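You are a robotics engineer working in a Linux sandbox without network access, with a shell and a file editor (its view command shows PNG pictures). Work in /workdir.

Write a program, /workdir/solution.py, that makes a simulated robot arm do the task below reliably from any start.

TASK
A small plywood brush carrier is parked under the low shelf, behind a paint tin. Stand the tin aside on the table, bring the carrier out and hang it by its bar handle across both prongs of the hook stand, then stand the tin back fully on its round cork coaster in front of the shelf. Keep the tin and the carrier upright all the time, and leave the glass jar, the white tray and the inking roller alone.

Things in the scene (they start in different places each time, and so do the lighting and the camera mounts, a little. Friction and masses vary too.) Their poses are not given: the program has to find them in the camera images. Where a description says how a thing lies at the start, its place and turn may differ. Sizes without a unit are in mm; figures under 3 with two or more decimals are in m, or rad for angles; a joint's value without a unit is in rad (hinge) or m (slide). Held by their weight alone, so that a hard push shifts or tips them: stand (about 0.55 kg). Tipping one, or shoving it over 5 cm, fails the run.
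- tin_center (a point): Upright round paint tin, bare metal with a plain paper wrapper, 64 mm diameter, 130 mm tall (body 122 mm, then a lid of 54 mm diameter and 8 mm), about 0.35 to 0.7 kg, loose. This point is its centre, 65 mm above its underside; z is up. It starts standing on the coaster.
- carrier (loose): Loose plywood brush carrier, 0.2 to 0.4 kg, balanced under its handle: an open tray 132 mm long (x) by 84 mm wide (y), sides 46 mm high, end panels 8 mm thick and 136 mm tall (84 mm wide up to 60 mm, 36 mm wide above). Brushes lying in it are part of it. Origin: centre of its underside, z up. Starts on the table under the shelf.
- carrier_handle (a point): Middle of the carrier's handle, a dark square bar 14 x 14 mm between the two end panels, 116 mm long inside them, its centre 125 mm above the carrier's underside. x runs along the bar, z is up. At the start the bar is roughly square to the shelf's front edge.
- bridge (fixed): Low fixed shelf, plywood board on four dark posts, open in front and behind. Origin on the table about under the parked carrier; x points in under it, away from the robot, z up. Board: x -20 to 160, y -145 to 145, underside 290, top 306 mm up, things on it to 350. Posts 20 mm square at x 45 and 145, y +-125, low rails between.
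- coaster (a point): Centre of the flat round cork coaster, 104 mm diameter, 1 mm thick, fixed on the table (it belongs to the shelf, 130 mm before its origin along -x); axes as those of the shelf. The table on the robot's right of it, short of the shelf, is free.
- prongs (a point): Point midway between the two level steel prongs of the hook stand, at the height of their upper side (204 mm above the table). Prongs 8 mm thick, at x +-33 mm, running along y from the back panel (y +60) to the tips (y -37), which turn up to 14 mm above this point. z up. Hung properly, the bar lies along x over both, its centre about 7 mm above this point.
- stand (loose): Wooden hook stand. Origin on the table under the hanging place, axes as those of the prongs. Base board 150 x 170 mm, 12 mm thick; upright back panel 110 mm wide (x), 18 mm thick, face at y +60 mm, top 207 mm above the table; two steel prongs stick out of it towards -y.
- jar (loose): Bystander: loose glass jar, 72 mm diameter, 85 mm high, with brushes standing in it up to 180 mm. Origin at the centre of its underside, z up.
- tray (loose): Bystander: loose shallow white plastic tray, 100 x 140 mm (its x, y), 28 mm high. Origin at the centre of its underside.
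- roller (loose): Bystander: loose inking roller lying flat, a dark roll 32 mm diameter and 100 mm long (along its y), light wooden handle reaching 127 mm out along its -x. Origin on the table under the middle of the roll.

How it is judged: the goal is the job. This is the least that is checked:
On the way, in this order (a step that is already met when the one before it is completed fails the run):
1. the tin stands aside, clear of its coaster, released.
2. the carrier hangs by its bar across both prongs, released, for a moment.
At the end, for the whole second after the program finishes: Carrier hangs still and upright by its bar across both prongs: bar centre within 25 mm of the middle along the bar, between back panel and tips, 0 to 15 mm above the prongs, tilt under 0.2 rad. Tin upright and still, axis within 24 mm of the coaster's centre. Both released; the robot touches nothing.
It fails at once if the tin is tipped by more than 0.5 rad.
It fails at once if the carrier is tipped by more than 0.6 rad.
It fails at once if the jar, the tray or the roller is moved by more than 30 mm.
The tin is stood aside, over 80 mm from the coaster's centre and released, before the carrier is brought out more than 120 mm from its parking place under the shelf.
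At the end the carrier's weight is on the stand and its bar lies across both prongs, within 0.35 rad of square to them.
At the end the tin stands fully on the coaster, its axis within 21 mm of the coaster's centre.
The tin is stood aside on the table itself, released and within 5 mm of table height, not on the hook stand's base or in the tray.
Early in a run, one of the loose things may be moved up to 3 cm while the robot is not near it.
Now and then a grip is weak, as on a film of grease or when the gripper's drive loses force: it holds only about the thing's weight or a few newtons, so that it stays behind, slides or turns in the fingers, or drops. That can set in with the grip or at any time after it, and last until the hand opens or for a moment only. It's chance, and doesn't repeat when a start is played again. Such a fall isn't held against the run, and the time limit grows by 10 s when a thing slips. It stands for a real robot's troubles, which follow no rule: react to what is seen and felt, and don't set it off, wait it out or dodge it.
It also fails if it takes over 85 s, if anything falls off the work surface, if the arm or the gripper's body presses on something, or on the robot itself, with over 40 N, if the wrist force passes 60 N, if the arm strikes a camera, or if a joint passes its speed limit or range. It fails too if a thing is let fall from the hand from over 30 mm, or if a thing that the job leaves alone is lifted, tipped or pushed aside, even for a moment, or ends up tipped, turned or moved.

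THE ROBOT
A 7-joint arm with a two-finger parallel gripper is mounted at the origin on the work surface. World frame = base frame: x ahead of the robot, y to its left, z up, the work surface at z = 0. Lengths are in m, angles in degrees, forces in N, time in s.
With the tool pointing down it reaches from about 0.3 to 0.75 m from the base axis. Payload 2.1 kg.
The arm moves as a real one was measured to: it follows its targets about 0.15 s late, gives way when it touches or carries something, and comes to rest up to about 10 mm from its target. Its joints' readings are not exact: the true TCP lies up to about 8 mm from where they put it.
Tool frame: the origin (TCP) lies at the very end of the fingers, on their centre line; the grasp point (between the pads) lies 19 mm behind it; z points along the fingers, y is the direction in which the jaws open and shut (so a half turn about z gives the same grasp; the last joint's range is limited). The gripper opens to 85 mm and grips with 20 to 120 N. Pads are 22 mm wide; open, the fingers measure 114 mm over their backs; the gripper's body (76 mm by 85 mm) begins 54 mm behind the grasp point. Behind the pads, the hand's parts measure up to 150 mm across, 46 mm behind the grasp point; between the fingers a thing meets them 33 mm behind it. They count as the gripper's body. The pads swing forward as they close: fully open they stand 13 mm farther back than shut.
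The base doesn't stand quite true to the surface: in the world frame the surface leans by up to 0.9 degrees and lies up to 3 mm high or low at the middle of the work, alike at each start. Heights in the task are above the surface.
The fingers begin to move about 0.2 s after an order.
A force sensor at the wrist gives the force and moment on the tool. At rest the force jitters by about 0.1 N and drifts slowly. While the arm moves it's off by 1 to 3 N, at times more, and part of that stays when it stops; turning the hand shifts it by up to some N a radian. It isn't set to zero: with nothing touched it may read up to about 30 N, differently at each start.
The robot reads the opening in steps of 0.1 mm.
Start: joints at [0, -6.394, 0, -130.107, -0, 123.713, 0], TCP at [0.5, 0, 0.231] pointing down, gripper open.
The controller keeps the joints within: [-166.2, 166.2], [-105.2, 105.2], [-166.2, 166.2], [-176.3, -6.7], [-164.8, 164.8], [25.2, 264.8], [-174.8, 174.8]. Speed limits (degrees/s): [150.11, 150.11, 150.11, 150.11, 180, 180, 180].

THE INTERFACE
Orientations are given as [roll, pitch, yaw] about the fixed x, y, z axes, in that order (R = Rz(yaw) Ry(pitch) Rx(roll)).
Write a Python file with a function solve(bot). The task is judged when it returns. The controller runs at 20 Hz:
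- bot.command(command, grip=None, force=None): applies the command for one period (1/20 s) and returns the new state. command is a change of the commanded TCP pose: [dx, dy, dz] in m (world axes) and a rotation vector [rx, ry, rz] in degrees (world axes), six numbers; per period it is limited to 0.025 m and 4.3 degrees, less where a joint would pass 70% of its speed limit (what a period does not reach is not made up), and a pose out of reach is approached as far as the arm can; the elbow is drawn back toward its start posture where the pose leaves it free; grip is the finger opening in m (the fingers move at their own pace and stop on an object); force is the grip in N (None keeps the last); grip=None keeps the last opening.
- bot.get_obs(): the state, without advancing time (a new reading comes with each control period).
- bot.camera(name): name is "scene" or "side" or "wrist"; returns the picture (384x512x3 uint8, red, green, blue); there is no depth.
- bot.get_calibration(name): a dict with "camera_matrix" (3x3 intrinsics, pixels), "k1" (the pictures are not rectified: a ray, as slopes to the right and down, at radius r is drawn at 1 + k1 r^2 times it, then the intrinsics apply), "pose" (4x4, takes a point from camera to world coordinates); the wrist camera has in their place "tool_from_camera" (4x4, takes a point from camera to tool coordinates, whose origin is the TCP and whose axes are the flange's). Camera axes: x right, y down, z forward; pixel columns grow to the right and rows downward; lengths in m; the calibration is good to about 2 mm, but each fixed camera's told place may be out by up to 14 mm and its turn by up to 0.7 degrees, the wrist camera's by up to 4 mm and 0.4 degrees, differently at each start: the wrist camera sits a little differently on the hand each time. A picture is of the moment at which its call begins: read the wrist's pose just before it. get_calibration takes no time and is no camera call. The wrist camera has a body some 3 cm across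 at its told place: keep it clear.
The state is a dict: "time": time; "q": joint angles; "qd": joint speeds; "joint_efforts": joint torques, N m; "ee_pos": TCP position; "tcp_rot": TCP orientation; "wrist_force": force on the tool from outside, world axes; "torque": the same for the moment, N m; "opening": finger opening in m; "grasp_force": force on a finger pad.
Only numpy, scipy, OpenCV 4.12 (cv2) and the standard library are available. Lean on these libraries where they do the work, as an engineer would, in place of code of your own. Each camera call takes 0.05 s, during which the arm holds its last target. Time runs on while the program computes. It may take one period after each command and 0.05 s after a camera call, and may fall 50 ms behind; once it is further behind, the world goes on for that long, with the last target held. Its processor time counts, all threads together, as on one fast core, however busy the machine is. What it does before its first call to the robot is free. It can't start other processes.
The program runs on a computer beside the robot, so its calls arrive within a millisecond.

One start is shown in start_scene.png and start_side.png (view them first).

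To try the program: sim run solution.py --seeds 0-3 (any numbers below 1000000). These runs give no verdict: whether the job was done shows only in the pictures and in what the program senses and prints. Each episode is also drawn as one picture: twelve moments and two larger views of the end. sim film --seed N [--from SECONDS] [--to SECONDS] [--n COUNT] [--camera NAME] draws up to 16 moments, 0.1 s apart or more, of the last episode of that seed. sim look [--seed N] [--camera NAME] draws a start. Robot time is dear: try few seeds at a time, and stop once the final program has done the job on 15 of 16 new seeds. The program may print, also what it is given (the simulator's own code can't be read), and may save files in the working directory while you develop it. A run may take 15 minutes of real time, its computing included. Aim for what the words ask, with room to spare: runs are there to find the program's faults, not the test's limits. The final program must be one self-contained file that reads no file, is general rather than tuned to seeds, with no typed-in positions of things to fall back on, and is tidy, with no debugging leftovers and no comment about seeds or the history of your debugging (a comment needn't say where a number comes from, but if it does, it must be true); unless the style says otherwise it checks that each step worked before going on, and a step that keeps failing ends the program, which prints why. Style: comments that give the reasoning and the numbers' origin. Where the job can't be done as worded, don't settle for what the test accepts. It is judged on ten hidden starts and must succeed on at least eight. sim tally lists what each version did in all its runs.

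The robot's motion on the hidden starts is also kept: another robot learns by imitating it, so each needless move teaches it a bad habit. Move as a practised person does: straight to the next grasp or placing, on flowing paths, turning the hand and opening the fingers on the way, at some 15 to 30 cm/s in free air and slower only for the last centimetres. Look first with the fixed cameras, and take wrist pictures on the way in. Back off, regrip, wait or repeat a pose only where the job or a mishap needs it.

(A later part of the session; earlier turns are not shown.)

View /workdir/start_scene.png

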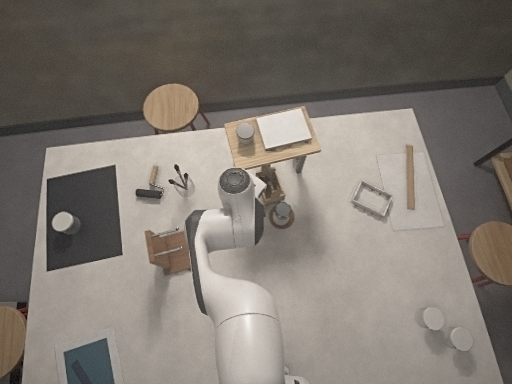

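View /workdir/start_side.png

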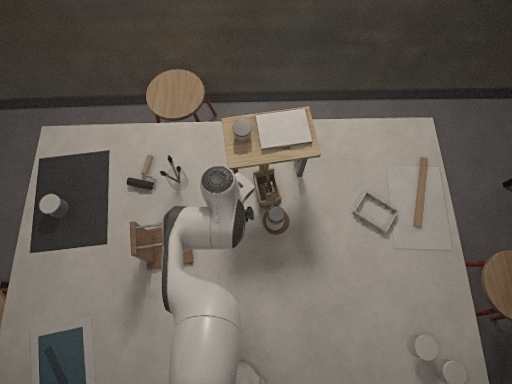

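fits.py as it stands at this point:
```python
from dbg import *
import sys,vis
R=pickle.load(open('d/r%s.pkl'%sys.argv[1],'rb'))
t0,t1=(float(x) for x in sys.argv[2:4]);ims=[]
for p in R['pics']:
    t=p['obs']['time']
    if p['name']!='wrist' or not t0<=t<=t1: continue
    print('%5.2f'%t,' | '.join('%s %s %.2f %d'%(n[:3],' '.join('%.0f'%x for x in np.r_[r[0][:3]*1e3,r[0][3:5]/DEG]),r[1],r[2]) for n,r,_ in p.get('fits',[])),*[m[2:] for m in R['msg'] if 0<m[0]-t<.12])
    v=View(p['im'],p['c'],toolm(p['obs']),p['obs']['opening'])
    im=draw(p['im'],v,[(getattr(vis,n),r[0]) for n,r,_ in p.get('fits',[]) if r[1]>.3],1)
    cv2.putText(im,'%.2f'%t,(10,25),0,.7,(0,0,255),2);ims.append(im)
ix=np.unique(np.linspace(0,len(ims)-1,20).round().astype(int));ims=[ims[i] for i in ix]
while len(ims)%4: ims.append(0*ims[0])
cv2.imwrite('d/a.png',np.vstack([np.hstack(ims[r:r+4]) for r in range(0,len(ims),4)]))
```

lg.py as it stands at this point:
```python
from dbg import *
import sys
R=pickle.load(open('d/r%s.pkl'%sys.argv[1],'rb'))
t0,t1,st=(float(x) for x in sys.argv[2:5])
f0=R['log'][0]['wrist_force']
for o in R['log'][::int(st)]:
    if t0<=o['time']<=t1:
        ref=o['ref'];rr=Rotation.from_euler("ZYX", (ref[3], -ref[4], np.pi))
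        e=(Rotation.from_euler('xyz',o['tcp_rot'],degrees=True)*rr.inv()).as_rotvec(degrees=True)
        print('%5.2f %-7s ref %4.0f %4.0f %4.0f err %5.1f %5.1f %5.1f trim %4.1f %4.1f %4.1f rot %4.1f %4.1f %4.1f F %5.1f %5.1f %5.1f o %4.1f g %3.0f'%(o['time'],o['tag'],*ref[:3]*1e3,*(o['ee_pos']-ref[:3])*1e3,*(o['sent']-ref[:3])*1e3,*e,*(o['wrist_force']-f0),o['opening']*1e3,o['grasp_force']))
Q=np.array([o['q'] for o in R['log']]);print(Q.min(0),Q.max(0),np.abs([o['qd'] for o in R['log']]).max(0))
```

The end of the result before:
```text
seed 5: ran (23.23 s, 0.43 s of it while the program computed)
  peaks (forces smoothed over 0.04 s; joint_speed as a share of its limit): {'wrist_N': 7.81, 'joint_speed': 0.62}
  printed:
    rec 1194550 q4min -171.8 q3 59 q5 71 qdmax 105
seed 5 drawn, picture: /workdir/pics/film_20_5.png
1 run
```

```bash
cd /workdir; python3 fits.py 1194550 0 30; python3 lg.py 1194550 0 40 3
```

View /workdir/d/a.png

View /workdir/pics/film_20_5.png

```text
 0.42 COA 505 -116 0 0 0 0.68 49 | TIN 496 -106 1 0 0 0.83 110 | STA 458 301 2 19 0 0.93 104
 0.68 TIN 496 -105 2 0 0 0.83 111 | COA 505 -116 1 0 0 0.67 48
 0.93 TIN 496 -105 2 0 0 0.80 106 | COA 505 -115 1 0 0 0.67 48
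 1.18 TIN 497 -103 1 0 0 0.75 97 | COA 506 -113 1 0 0 0.67 48
 1.43 TIN 500 -101 1 0 0 0.77 97 | COA 507 -110 1 0 0 0.68 49
 1.68 TIN 501 -98 2 0 0 0.73 91 | COA 509 -107 1 0 0 0.69 50
 1.93 TIN 502 -98 2 0 0 0.81 100 | COA 509 -105 1 0 0 0.68 49
 2.17 TIN 502 -98 3 0 0 0.72 89 | COA 509 -105 1 0 0 0.65 47
 3.02 TIN 503 -95 2 0 0 0.61 28
 3.52 TIN 504 -96 14 -0 -2 0.87 33 ('inhand', np.float64(5.3), np.float64(-0.8), np.float64(0.87), 33)
 3.77 TIN 504 -97 30 -0 -3 0.89 41 ('inhand', np.float64(5.1), np.float64(-1.7), np.float64(0.89), 41)
 4.03 TIN 490 -118 29 -2 -1 0.89 34 ('inhand', np.float64(6.1), np.float64(-0.5), np.float64(0.89), 34)
 4.28 TIN 480 -178 30 -8 -1 0.89 34 ('inhand', np.float64(6.1), np.float64(-0.5), np.float64(0.89), 34)
 4.53 TIN 476 -217 29 -13 -1 0.79 30 ('inhand', np.float64(4.8), np.float64(-0.3), np.float64(0.79), 30)
 4.78 TIN 473 -247 21 -16 -1 0.89 34 ('inhand', np.float64(4.2), np.float64(-0.6), np.float64(0.89), 34)
 5.03 TIN 470 -237 4 -16 2 0.66 25 ('inhand', np.float64(4.1), np.float64(0.3), np.float64(0.66), 25)
 5.53 TIN 479 -241 -0 0 0 0.64 27
 5.78 TIN 479 -241 -0 0 0 0.60 25
 6.03 TIN 478 -243 1 0 0 0.67 84
 6.28 CAR 633 -126 5 -12 0 0.73 216
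 6.53 CAR 633 -127 5 -13 0 0.72 208
 6.78 CAR 630 -127 5 -12 0 0.66 187
 7.03 CAR 628 -127 5 -13 0 0.67 174
 7.28 CAR 627 -126 7 -13 0 0.66 178
 7.53 CAR 627 -127 5 -13 0 0.71 184
 8.38 CAR 628 -125 5 -13 0 0.77 121
 8.88 CAR 634 -126 18 -13 -2 0.88 140 ('inhand', np.float64(1.0), np.float64(-0.9), np.float64(0.88), 140)
 9.12 CAR 631 -125 34 -13 -2 0.89 141 | STA 414 289 2 15 0 0.00 0 ('inhand', np.float64(1.0), np.float64(-0.8), np.float64(0.89), 141)
 9.38 CAR 603 -115 19 -13 -0 0.87 138 | STA 414 289 2 15 0 0.00 0 ('inhand', np.float64(0.8), np.float64(-0.7), np.float64(0.87), 138)
 9.62 CAR 559 -94 26 -12 -0 0.92 147 | STA 414 289 2 15 0 0.00 0 ('inhand', np.float64(0.9), np.float64(-0.7), np.float64(0.92), 147)
 9.88 CAR 546 -52 46 -8 -2 0.89 141 | STA 414 289 2 15 0 0.00 0 ('inhand', np.float64(0.9), np.float64(-0.8), np.float64(0.89), 141)
10.12 CAR 545 -1 59 -3 -2 0.86 136 | STA 438 273 2 19 0 0.00 0 ('inhand', np.float64(1.0), np.float64(-0.7), np.float64(0.86), 136)
10.38 CAR 538 41 72 2 -2 0.83 132 | STA 434 329 2 22 0 0.00 0 ('inhand', np.float64(0.9), np.float64(-0.8), np.float64(0.83), 132)
10.62 CAR 530 90 91 8 -2 0.79 126 | STA 434 330 2 19 0 1.00 19 ('inhand', np.float64(0.9), np.float64(-0.8), np.float64(0.79), 126)
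10.88 CAR 521 131 102 13 -1 0.87 139 | STA 433 328 2 19 0 1.00 27 ('inhand', np.float64(0.8), np.float64(-0.8), np.float64(0.87), 139)
11.12 CAR 516 175 118 18 -2 0.85 135 | STA 430 324 4 19 0 0.79 48 ('inhand', np.float64(0.8), np.float64(-0.9), np.float64(0.85), 135)
11.38 CAR 516 184 122 20 -1 0.89 143 | STA 430 325 4 19 0 0.73 48 ('inhand', np.float64(0.8), np.float64(-0.9), np.float64(0.89), 143)
11.62 CAR 507 195 118 20 -1 0.81 129 | STA 431 324 3 20 0 0.68 50 ('inhand', np.float64(0.9), np.float64(-0.9), np.float64(0.81), 129)
11.88 CAR 474 244 118 21 -1 0.84 135 | STA 443 332 5 23 0 0.49 65 ('inhand', np.float64(0.8), np.float64(-1.0), np.float64(0.84), 135)
12.12 CAR 453 258 121 20 -1 0.76 121 | STA 442 334 3 19 0 0.65 101 ('inhand', np.float64(0.6), np.float64(-0.8), np.float64(0.76), 121)
12.38 CAR 442 281 124 20 -2 0.81 130 | STA 431 321 6 20 0 0.67 83 ('inhand', np.float64(0.9), np.float64(-1.0), np.float64(0.81), 130)
12.62 CAR 436 306 124 20 -1 0.78 124 | STA 432 319 7 18 0 0.60 54 ('inhand', np.float64(0.7), np.float64(-0.8), np.float64(0.78), 124)
12.88 CAR 437 321 120 20 -1 0.77 123 | STA 430 313 8 21 0 0.67 52 ('inhand', np.float64(0.6), np.float64(-0.7), np.float64(0.77), 123)
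13.12 CAR 435 314 111 19 -0 0.79 126 | STA 429 313 11 20 0 0.64 55 ('inhand', np.float64(0.7), np.float64(-0.8), np.float64(0.79), 126)
13.38 CAR 432 316 100 20 -0 0.76 122 | STA 427 310 11 21 0 0.63 54 ('inhand', np.float64(0.8), np.float64(-0.9), np.float64(0.76), 122)
13.88 CAR 439 316 97 18 0 0.52 82
14.12 CAR 439 317 96 19 0 0.62 105 (np.float64(0.013203425142244197), np.float64(0.0012616809298971274), np.float64(0.20971400838673315))
15.62 TIN 434 -255 1 0 0 0.00 0 | COA 506 -103 1 0 0 1.00 24
15.88 TIN 522 -243 1 0 0 0.00 0 | COA 507 -103 1 0 0 1.00 18
16.12 TIN 478 -243 1 0 0 0.00 0 | COA 509 -104 -0 0 0 1.00 34
16.38 TIN 478 -246 -3 0 0 0.74 65 | COA 510 -104 1 0 0 1.00 47
16.62 TIN 478 -242 -1 0 0 0.69 85 | COA 509 -104 4 0 0 1.00 53
16.88 TIN 481 -244 -1 0 0 0.78 97 | COA 508 -105 7 0 0 0.98 54
17.12 TIN 480 -244 -0 0 0 0.83 102 | COA 507 -105 7 0 0 0.96 51
17.38 TIN 479 -244 -0 0 0 0.68 84 | COA 505 -105 8 0 0 1.00 47
18.18 TIN 477 -240 2 0 0 0.58 21
18.62 TIN 483 -238 12 1 -4 0.78 29 ('inhand', np.float64(3.1), np.float64(-2.6), np.float64(0.78), 29)
18.88 TIN 480 -239 31 1 -4 0.81 30 ('inhand', np.float64(3.0), np.float64(-2.4), np.float64(0.81), 30)
19.12 TIN 481 -213 27 3 -3 0.81 30 ('inhand', np.float64(2.8), np.float64(-2.3), np.float64(0.81), 30)
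19.38 TIN 496 -160 25 9 -2 0.92 34 ('inhand', np.float64(3.1), np.float64(-2.6), np.float64(0.92), 34)
19.62 TIN 504 -119 28 14 -2 0.92 34 ('inhand', np.float64(3.0), np.float64(-2.5), np.float64(0.92), 34)
19.88 TIN 504 -100 27 16 -2 0.86 32 ('inhand', np.float64(4.3), np.float64(-2.9), np.float64(0.86), 32)
20.12 TIN 496 -103 11 16 -1 0.92 34 ('inhand', np.float64(3.6), np.float64(-2.8), np.float64(0.92), 34)
20.68 TIN 504 -105 7 0 0 0.65 26
20.93 TIN 504 -105 6 0 0 0.65 26
21.18 TIN 507 -107 3 0 0 0.58 73
 0.57         ref  500   -0  231 err   0.1   0.1   0.1 trim -0.0 -0.0 -0.0 rot -0.0  0.1  0.0 F   0.0   0.0   0.0 o 85.4 g   0
 0.78         ref  498   -8  225 err   1.0   7.9   5.1 trim -0.1 -0.4 -0.3 rot  0.0  4.0  0.9 F   0.2   0.1   0.0 o 85.0 g   0
 0.93         ref  495  -22  215 err   6.5  16.2   7.8 trim -1.3 -5.2 -2.2 rot  0.3  8.9  1.9 F   0.6   1.1   1.7 o 85.0 g   0
 1.12         ref  491  -41  200 err   7.4  10.6   0.6 trim -4.1 -2.0  3.9 rot  1.1 10.8  1.3 F  -0.2  -0.6   0.9 o 85.0 g   0
 1.32         ref  486  -61  185 err   1.9  12.2   3.7 trim -4.0 -1.3  5.5 rot  1.4  9.4  1.7 F  -1.6   0.9  -0.8 o 85.0 g   0
 1.52         ref  483  -79  170 err  -2.1  13.2  11.2 trim -2.0 -5.9  2.7 rot  1.1  8.0  2.1 F  -1.6  -0.8  -0.9 o 85.0 g   0
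 1.68         ref  482  -91  158 err  -6.6  14.1  17.2 trim  2.5 -6.4 -1.0 rot  1.1  8.5  2.2 F  -0.7   0.2  -0.3 o 85.0 g   0
 1.88         ref  488  -98  141 err -12.0  13.3  22.6 trim  4.2 -9.9 -5.5 rot  0.8  4.5  1.6 F  -1.8   0.9  -0.3 o 85.0 g   0
 2.08         ref  499 -100  122 err -14.4   6.0  16.0 trim  7.3 -11.2 -6.6 rot  0.8  2.1  0.3 F  -1.2   0.1  -0.3 o 85.0 g   0
 2.27         ref  511 -101  104 err  -7.4   2.9  13.7 trim  8.5 -11.5 -8.2 rot  0.9  1.7 -0.1 F  -0.7   0.1  -1.2 o 85.0 g   0
 2.42         ref  517 -101   95 err  -4.3   2.1  10.8 trim  5.4 -11.5 -7.7 rot  0.8  1.6 -0.2 F  -1.2  -0.8  -1.0 o 85.0 g   0
 2.58         ref  518 -101   93 err  -0.9   1.2   1.2 trim  5.7 -11.8 -7.6 rot  0.6  1.6 -0.1 F  -0.6  -0.3  -0.9 o 85.0 g   0
 2.73         ref  518 -101   93 err   2.1   0.8  -3.1 trim  4.9 -11.8 -5.5 rot  0.4  1.4 -0.1 F  -0.9   0.3  -1.1 o 85.0 g   0
 2.88         ref  518 -101   93 err   3.5   0.8  -1.5 trim  5.2 -11.6 -6.3 rot  0.2  1.0 -0.1 F  -1.2  -0.2  -0.3 o 65.8 g   0
 3.02         ref  518 -101   93 err   4.1   1.4  -0.8 trim  5.2 -11.6 -6.3 rot  0.2  0.9 -0.1 F  -0.9  -0.2  -1.1 o 62.8 g  78
 3.23         ref  518 -101   95 err   4.2   1.5  -2.9 trim  2.4 -12.6  0.3 rot  0.1  0.8 -0.1 F  -0.9  -1.4  -2.1 o 62.8 g  76
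 3.38         ref  518 -101  106 err   4.4   1.1 -12.5 trim  1.1 -12.9  1.4 rot  0.1  0.8 -0.1 F  -1.0   0.4  -4.8 o 62.8 g  77
 3.52         ref  518 -101  113 err   6.2  -0.3 -11.1 trim -0.8 -12.7  4.6 rot -0.1  0.0 -0.1 F  -0.8   0.3  -5.4 o 62.8 g  76
 3.73         ref  517 -105  113 err   6.3   3.3   4.2 trim -3.3 -12.0  1.9 rot -0.4 -0.6  0.3 F  -0.2   0.6  -3.7 o 62.8 g  76
 3.92         ref  512 -135  113 err   2.8  27.0   3.6 trim -2.2 -14.5 -0.5 rot -0.5  0.1  2.7 F  -1.4   1.7  -4.8 o 62.8 g  69
 4.12         ref  506 -175  112 err  -0.2  26.1   2.6 trim -1.3 -22.8 -0.4 rot -1.0  0.8  2.8 F  -1.8   0.1  -4.8 o 62.8 g  69
 4.28         ref  502 -205  111 err  -0.7  19.9   4.8 trim  0.7 -19.3 -1.9 rot -1.1  0.8  2.6 F  -1.3  -0.1  -4.1 o 62.8 g  69
 4.47         ref  496 -240  111 err   0.4  22.7   5.4 trim  2.1 -15.5 -3.9 rot -0.2  0.7  2.5 F  -0.7   2.4  -4.4 o 62.8 g  69
 4.67         ref  495 -251  104 err  -2.7   0.9   7.8 trim  2.8 -16.4 -4.4 rot  0.4  0.7  0.1 F  -0.3  -0.2  -4.6 o 62.8 g  69
 4.88         ref  495 -251   95 err  -3.9  -4.8   7.0 trim  4.0 -12.5 -6.6 rot  1.0  1.3 -0.5 F  -1.6   0.8  -4.4 o 62.8 g  69
 5.03         ref  495 -251   87 err  -3.4   1.2   3.4 trim  5.2 -14.3 -4.6 rot  1.6  2.1 -0.1 F  -0.8   1.6  -4.7 o 62.8 g  69
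 5.22         ref  495 -251   83 err   1.2  -0.4   7.1 trim  4.0 -14.5 -4.1 rot  1.1  1.1  0.1 F  -1.3   0.6   2.1 o 62.9 g  66
 5.38         ref  495 -251   83 err   1.7  -0.6   5.6 trim  4.0 -14.5 -4.1 rot  0.9  0.9  0.1 F  -1.0   0.6  -0.7 o 68.6 g   0
 5.53         ref  495 -251   83 err   1.0  -0.3   2.1 trim  3.6 -14.4 -5.5 rot  1.0  1.1  0.1 F  -0.6   0.4  -1.0 o 84.9 g   0
 5.72         ref  490 -248   98 err   6.6  -2.3 -13.0 trim  2.9 -14.5 -5.1 rot  1.0  1.0  0.2 F  -0.3   0.8  -0.7 o 85.0 g   0
 5.92         ref  478 -243  133 err  19.7  -8.9 -34.4 trim -2.2 -12.4  1.3 rot  0.5 -0.4  0.1 F  -0.6  -0.0  -2.3 o 85.0 g   0
 6.12         ref  473 -240  150 err  17.3  -8.7  -5.5 trim -10.6 -8.2  7.4 rot -0.5 -2.8 -0.3 F  -0.7   1.1  -0.3 o 85.0 g   0
 6.28         ref  482 -232  152 err  -5.5  -7.9  11.9 trim -6.8 -6.7 -5.5 rot -0.2 -2.0 -1.5 F  -1.9   1.2   0.8 o 85.0 g   0
 6.47         ref  517 -203  160 err -39.3 -19.1  -0.7 trim  0.7 -10.3 -7.1 rot  0.4 -0.0 -4.1 F  -3.0  -0.7  -2.2 o 58.5 g   0
 6.67         ref  556 -170  169 err -28.3 -20.5   0.1 trim  4.0 -9.4 -6.9 rot  0.2  0.3 -2.7 F   0.5   0.3  -0.0 o 48.0 g   0
 6.88         ref  592 -137  179 err -23.4 -17.2  -0.3 trim  6.1 -5.8 -8.8 rot -0.2  0.4 -1.7 F   0.5   2.0  -1.4 o 48.0 g   0
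 7.03         ref  607 -124  182 err -14.2  -6.6   0.4 trim  5.5 -9.7 -9.4 rot -0.5  0.5 -1.0 F   0.7   1.1  -1.0 o 48.0 g   0
 7.22         ref  613 -124  170 err  -1.5   6.1  13.6 trim  2.4 -13.2 -10.9 rot -0.7  0.5  0.1 F  -0.3   0.4   0.2 o 48.0 g   0
 7.42         ref  623 -126  151 err -12.6   3.2  11.7 trim  4.9 -13.1 -11.3 rot -0.3  2.2 -0.0 F  -1.5  -0.6  -0.3 o 48.0 g   0
 7.62         ref  633 -128  132 err -10.5   2.3  10.9 trim  9.9 -13.4 -12.0 rot -0.2  2.5  0.0 F  -0.8  -0.3  -1.0 o 48.0 g   0
 7.78         ref  637 -129  123 err  -4.3   1.7   5.8 trim  7.5 -13.2 -10.4 rot -0.3  2.2  0.2 F  -0.3   0.5  -0.5 o 48.0 g   0
 7.92         ref  638 -129  121 err   0.2  -0.1  -4.2 trim  6.7 -13.1 -7.9 rot -0.5  1.9  0.3 F  -0.4   0.1  -1.8 o 48.0 g   0
 8.07         ref  638 -129  121 err   3.1  -1.8  -4.9 trim  5.4 -12.1 -5.5 rot -0.7  1.5  0.3 F  -0.8   0.1  -0.5 o 42.2 g   0
 8.22         ref  638 -129  121 err   4.7  -1.9  -3.2 trim  6.4 -12.7 -7.9 rot -0.7  1.3  0.3 F  -1.0   0.4  -0.9 o 19.7 g   0
 8.38         ref  638 -129  121 err   5.0  -2.0  -2.7 trim  6.4 -12.7 -7.9 rot -0.6  1.1  0.2 F  -1.9   0.3   0.1 o 13.0 g  68
 8.57         ref  638 -129  124 err   5.2  -2.0  -4.7 trim  2.8 -11.3 -0.0 rot -0.5  1.1  0.2 F  -0.8   0.6  -2.8 o 13.0 g  68
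 8.72         ref  638 -129  134 err   5.7  -1.6 -13.3 trim  1.1 -10.9  1.4 rot -0.6  1.0  0.2 F  -0.4   0.3  -5.1 o 13.0 g  68
 8.88         ref  638 -129  141 err   7.7  -2.3  -9.4 trim -1.4 -10.3  3.6 rot -0.7  0.1  0.1 F  -0.3   0.3  -3.9 o 13.0 g  68
 9.07         ref  634 -128  141 err   9.6  -3.2   5.6 trim -3.7 -9.4 -0.2 rot -0.7 -0.6  0.1 F  -0.6   0.0  -2.9 o 13.0 g  68
 9.28         ref  605 -118  141 err  25.0  -8.9  -3.1 trim -4.1 -9.2 -0.1 rot -0.2  0.8  0.1 F  -0.0  -0.5  -4.1 o 13.0 g  68
 9.47         ref  573 -103  142 err  27.1 -11.8  -9.3 trim -12.3 -6.4  5.5 rot  0.0  1.3 -0.0 F  -1.6  -0.1  -4.3 o 13.0 g  68
 9.62         ref  564  -81  149 err   8.9 -19.4  -9.8 trim -10.2 -3.7  7.8 rot -0.0  1.3 -1.4 F  -2.0  -0.2  -4.3 o 13.0 g  68
 9.82         ref  559  -43  160 err  -0.7 -25.1  -5.6 trim -5.7 -6.6  5.0 rot -0.2  0.7 -2.5 F  -2.3  -1.2  -3.9 o 13.0 g  68
10.03         ref  554   -5  172 err   4.5 -19.7  -3.8 trim -7.0 -7.9  2.6 rot  0.1 -0.3 -2.7 F  -1.7   0.3  -3.4 o 13.0 g  68
10.22         ref  550   33  184 err   4.1 -21.1  -7.9 trim -8.8 -4.7  4.5 rot  0.1 -0.2 -3.1 F  -0.9   0.3  -5.1 o 13.0 g  68
10.38         ref  546   61  193 err   3.7 -22.9  -7.4 trim -8.6 -2.6  5.8 rot -0.2 -0.2 -3.2 F  -2.0  -0.4  -4.3 o 13.0 g  68
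10.57         ref  541   99  205 err   3.4 -20.2  -4.2 trim -8.4 -8.3  2.8 rot -0.5 -0.1 -2.9 F  -1.4  -0.4  -4.2 o 13.0 g  68
10.78         ref  536  137  217 err   1.3 -22.4  -5.7 trim -7.6 -8.1  2.3 rot -0.8  0.1 -3.1 F  -0.3  -0.8  -4.6 o 13.0 g  68
10.97         ref  532  172  228 err  -1.4 -20.9  -6.8 trim -6.6 -2.4  4.5 rot -1.2  0.1 -2.8 F  -1.3   0.4  -3.2 o 13.0 g  68
11.12         ref  530  184  232 err  -2.3  -6.4  -0.6 trim -4.9 -6.2  3.0 rot -1.5 -0.1 -1.1 F  -0.7   0.5  -3.6 o 13.0 g  68
11.32         ref  528  188  232 err  -1.0   2.3   3.6 trim -4.1 -9.9  0.6 rot -2.1 -0.3  0.9 F  -1.6  -0.1  -4.4 o 13.0 g  68
11.53         ref  513  205  233 err  13.1 -16.8   0.9 trim -5.5 -6.7  0.4 rot -2.1 -0.0  0.9 F  -0.9  -2.1  -4.1 o 13.0 g  68
11.72         ref  493  228  233 err  14.7  -9.1  -3.7 trim -10.4 -2.2  2.0 rot -0.6  1.0  1.0 F  -1.5  -0.2  -4.7 o 13.0 g  68
11.88         ref  480  244  233 err   8.5  -0.8  -1.8 trim -8.5 -10.8  3.3 rot  0.4  1.2  0.8 F  -1.7   0.2  -3.3 o 13.0 g  68
12.07         ref  470  265  233 err   1.3 -10.8   1.4 trim -4.6 -12.7  2.1 rot  0.5  0.9  0.2 F  -1.6  -0.8  -4.6 o 13.0 g  68
12.28         ref  462  286  233 err  -3.4 -14.3   1.8 trim -1.9 -9.8  1.5 rot  0.1  0.7  0.3 F  -1.0  -0.2  -4.4 o 13.0 g  68
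12.47         ref  459  307  233 err  -6.9 -15.1   6.2 trim  0.3 -6.6 -0.6 rot -0.3  0.0  0.6 F  -1.1  -0.1  -3.7 o 13.0 g  68
12.62         ref  455  318  234 err  -5.6 -10.2   3.1 trim  2.7 -6.8 -2.5 rot -0.6  0.4  1.0 F  -1.5  -0.7  -4.5 o 13.0 g  68
12.82         ref  449  318  232 err   1.7   3.6   3.5 trim  3.7 -9.5 -2.5 rot -0.1  0.7  0.6 F  -1.6   0.7  -3.7 o 13.0 g  68
13.03         ref  449  318  222 err   3.0  -0.9   5.6 trim  0.4 -9.5 -1.4 rot -0.2  1.3 -0.1 F  -1.5  -0.7  -4.0 o 13.0 g  68
13.22         ref  449  318  212 err  -1.5  -1.7   8.5 trim  0.6 -7.7 -3.4 rot -0.6  1.3 -0.2 F  -1.7  -0.3  -4.4 o 13.0 g  68
13.38         ref  449  318  205 err  -2.3  -0.3   8.7 trim  2.7 -8.3 -5.2 rot -0.7  1.3 -0.0 F  -2.0  -0.0  -3.6 o 13.0 g  68
13.57         ref  449  318  200 err   4.2  -0.7   9.9 trim  1.9 -8.4 -3.3 rot -0.4  0.1 -0.3 F  -4.2  -1.6   6.5 o 13.0 g  70
13.72         ref  449  318  200 err   5.4  -0.3   9.7 trim  1.9 -8.4 -3.3 rot -0.2 -0.3 -0.5 F  -1.4  -1.3   0.4 o 19.0 g   0
13.88         ref  449  318  200 err   3.8  -1.5   4.7 trim -0.2 -7.8 -6.3 rot -0.4  0.1 -0.5 F  -1.6  -1.0  -0.9 o 35.9 g   0
14.07         ref  449  318  216 err   2.0  -0.1 -14.3 trim -0.5 -7.8 -5.2 rot -0.3  0.3 -0.4 F  -1.4  -0.3  -0.9 o 36.0 g   0
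14.28         ref  449  316  245 err   6.1   1.6 -27.0 trim -2.3 -8.1  1.5 rot  0.0 -1.0 -1.0 F  -0.8  -0.1  -2.4 o 36.0 g   0
14.43         ref  456  298  248 err   2.5  15.9  -1.4 trim -6.2 -7.4  1.9 rot  0.0 -1.6 -0.6 F   0.0  -0.1   0.2 o 36.0 g   0
14.57         ref  469  263  244 err  -8.2  38.3  17.3 trim -6.1 -12.0 -6.8 rot  0.5 -1.4  1.4 F  -1.9   1.0   1.5 o 36.0 g   0
14.72         ref  482  227  240 err  -5.7  31.6  10.9 trim -6.6 -13.9 -10.8 rot -0.3 -0.8  1.8 F   0.2   1.2   0.4 o 36.0 g   0
14.88         ref  495  191  237 err  -5.0  21.5  -2.1 trim -10.0 -7.3 -6.3 rot -0.9  0.3  1.6 F  -0.8  -2.1  -2.0 o 36.0 g   0
15.03         ref  508  154  233 err -10.1  30.1  -0.5 trim -9.4 -6.7 -2.7 rot -0.5  0.5  2.0 F  -1.2   1.1  -1.1 o 36.0 g   0
15.18         ref  521  118  229 err -10.7  33.5   8.3 trim -8.6 -10.6 -6.2 rot  0.1 -0.0  2.3 F  -2.3   0.5   0.2 o 36.0 g   0
15.32         ref  535   81  225 err -12.6  25.1   7.9 trim -8.6 -8.1 -8.9 rot  0.3  0.2  2.2 F  -0.4  -1.3  -1.7 o 36.0 g   0
15.47         ref  548   45  221 err -19.1  27.1   6.1 trim -5.1 -5.1 -9.2 rot  0.8  0.7  2.4 F  -2.1  -0.2  -0.9 o 36.0 g   0
15.62         ref  561    9  218 err -22.1  35.4   5.6 trim  2.0 -14.4 -10.2 rot  1.4  1.0  2.8 F  -1.8  -0.0  -1.7 o 36.0 g   0
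15.82         ref  560  -32  210 err  -0.6  26.3   8.2 trim  1.0 -11.6 -11.2 rot  1.5  1.0  3.0 F   0.3  -0.8  -0.3 o 41.9 g   0
16.02         ref  539  -76  198 err  16.7  26.9   3.5 trim -1.9 -9.0 -8.8 rot  1.3  1.9  4.0 F  -0.1   0.3  -0.8 o 70.9 g   0
16.23         ref  517 -121  185 err  15.8  32.4   3.8 trim -5.7 -15.6 -7.7 rot  1.9  1.5  4.2 F  -1.6  -0.7  -1.5 o 85.0 g   0
16.38         ref  500 -155  176 err  12.8  29.7   6.7 trim -6.1 -20.1 -8.6 rot  2.1  1.3  3.8 F  -0.8   0.5  -0.5 o 85.0 g   0
16.57         ref  478 -201  162 err  11.0  27.2  10.6 trim -2.3 -13.8 -9.1 rot  2.0  1.2  3.2 F  -0.1   0.8  -2.7 o 85.0 g   0
16.77         ref  463 -233  151 err   3.9  16.9   7.1 trim -1.5 -14.8 -10.0 rot  1.9  1.3  1.4 F  -1.6   0.9  -0.5 o 85.0 g   0
16.98         ref  465 -236  143 err -10.0  -3.7   3.2 trim  0.8 -15.3 -9.5 rot  1.6  1.3 -1.3 F  -0.8  -0.2  -0.5 o 85.0 g   0
17.12         ref  473 -239  130 err -11.6  -0.8  12.8 trim  4.5 -12.4 -11.2 rot  1.4  1.1 -1.3 F  -0.5  -0.3  -0.1 o 85.0 g   0
17.32         ref  483 -245  111 err -10.4   6.2  17.6 trim  3.8 -14.4 -13.2 rot  1.1  1.3 -0.8 F  -1.1   0.7   1.0 o 85.0 g   0
17.52         ref  492 -250   95 err  -9.8   1.0  10.1 trim  5.5 -14.0 -13.3 rot  0.3  1.7 -0.8 F  -0.7   0.0   0.1 o 85.0 g   0
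17.68         ref  494 -251   90 err  -2.9  -1.9  -1.7 trim  6.0 -12.0 -10.6 rot -0.0  1.8 -0.5 F  -1.0  -0.1  -2.1 o 85.0 g   0
17.82         ref  494 -251   90 err   3.5  -0.6  -7.1 trim  3.9 -12.3 -7.2 rot  0.0  1.4 -0.0 F  -0.6   0.6  -1.6 o 85.0 g   0
17.98         ref  494 -251   90 err   3.6  -2.0  -6.0 trim  4.0 -12.6 -8.7 rot  0.3  0.8 -0.3 F  -0.5   0.4  -0.9 o 72.8 g   0
18.12         ref  494 -251   90 err   3.7  -2.8  -5.4 trim  4.0 -12.6 -8.7 rot  0.6  0.4 -0.5 F  -1.3   0.4   1.5 o 62.9 g  78
18.32         ref  494 -251   91 err   4.0  -2.7  -5.9 trim  1.7 -11.0  0.5 rot  0.5  0.2 -0.2 F  -1.7   0.3  -0.9 o 62.9 g  78
18.48         ref  494 -251   99 err   5.3  -1.0 -11.1 trim -0.0 -10.6  1.6 rot  0.5 -0.0  0.1 F   0.0   0.1  -4.7 o 62.9 g  77
18.62         ref  494 -251  109 err   6.2  -0.0 -12.1 trim -2.2 -11.3  3.2 rot  0.3 -0.7  0.4 F  -1.2   1.0  -4.7 o 62.9 g  77
18.82         ref  495 -247  110 err   3.6  -6.1   1.4 trim -3.6 -10.2  2.2 rot -0.1 -1.0 -0.1 F  -0.5   0.3  -3.6 o 62.9 g  77
19.02         ref  502 -217  110 err  -5.3 -23.9   2.7 trim -2.8 -8.8 -0.3 rot  0.2 -0.4 -2.5 F  -1.3  -0.3  -4.0 o 62.9 g  77
19.23         ref  512 -178  111 err  -5.9 -25.7  -3.2 trim -0.4 -2.4  1.3 rot  0.4  0.4 -2.9 F   0.0   0.4  -4.8 o 62.9 g  77
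19.38         ref  520 -149  111 err  -3.1 -21.7  -2.6 trim -2.0 -3.4  3.2 rot  0.2  0.5 -2.9 F   0.2   1.2  -4.7 o 62.9 g  77
19.57         ref  527 -118  110 err  -3.5 -16.5   1.6 trim -3.6 -8.5  2.2 rot -0.3  0.5 -2.1 F  -0.6   0.1  -4.6 o 62.9 g  77
19.77         ref  529 -113  102 err  -1.5   3.3   8.1 trim -2.5 -9.4  1.1 rot -0.6  0.8  0.2 F  -0.2   1.4  -4.5 o 62.9 g  77
19.98         ref  529 -113   92 err  -4.4   4.7  12.1 trim -1.5 -11.8 -3.0 rot -0.6  1.5  0.4 F  -0.8  -0.1  -3.8 o 62.9 g  77
20.12         ref  529 -113   85 err  -8.3   2.8   8.1 trim  2.6 -12.0 -3.5 rot -0.5  2.4  0.2 F  -1.9  -0.2  -4.1 o 62.9 g  77
20.32         ref  529 -113   80 err  -1.8   0.8   7.7 trim  1.0 -11.1 -1.7 rot -0.9  1.6  0.2 F  -1.3   0.2   1.5 o 62.9 g  78
20.48         ref  529 -113   80 err   0.7   0.3   7.9 trim  1.0 -11.1 -1.7 rot -1.0  1.0  0.3 F  -1.8   0.4   1.8 o 62.9 g  78
20.62         ref  529 -113   80 err  -0.4   0.3   5.4 trim  1.0 -11.1 -1.7 rot -1.0  1.2  0.2 F  -1.0   0.3  -1.0 o 82.1 g   0
20.82         ref  526 -112   89 err   2.2  -0.1  -4.5 trim  1.4 -11.4 -4.9 rot -0.9  1.3  0.2 F  -1.2   0.0  -1.2 o 85.0 g   0
21.02         ref  514 -110  122 err  15.5  -3.9 -31.5 trim -0.8 -10.8  0.6 rot -0.9  0.6  0.1 F  -0.9   0.0  -1.1 o 85.0 g   0
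21.18         ref  506 -108  143 err  22.7  -5.5 -24.4 trim -9.2 -8.5  7.5 rot -1.1 -1.6 -0.1 F   0.6  -0.4   0.4 o 85.0 g   0
21.38         ref  504 -108  148 err   8.4  -1.5  10.6 trim -12.1 -8.2 -2.4 rot -0.5 -2.1 -0.3 F   0.1   1.2   1.9 o 85.0 g   0
21.52         ref  504 -108  148 err  -6.5   1.4  12.0 trim -6.9 -9.4 -9.0 rot  0.0 -0.6 -0.4 F  -1.9   0.2  -0.1 o 85.0 g   0
21.68         ref  504 -108  148 err  -9.3   1.2   4.0 trim -1.7 -10.1 -8.4 rot  0.2  0.6 -0.5 F  -1.5   0.3  -0.8 o 85.0 g   0
[ -23.478   -16.066   -28.5221 -171.8479   -6.0608  123.7069  -40.3473] [  19.8036   26.1714   59.4904 -130.1271   70.7169  231.342    11.0717] [ 35.8608  57.8063  62.1528  62.6257  91.5192 104.764   61.8967]
```

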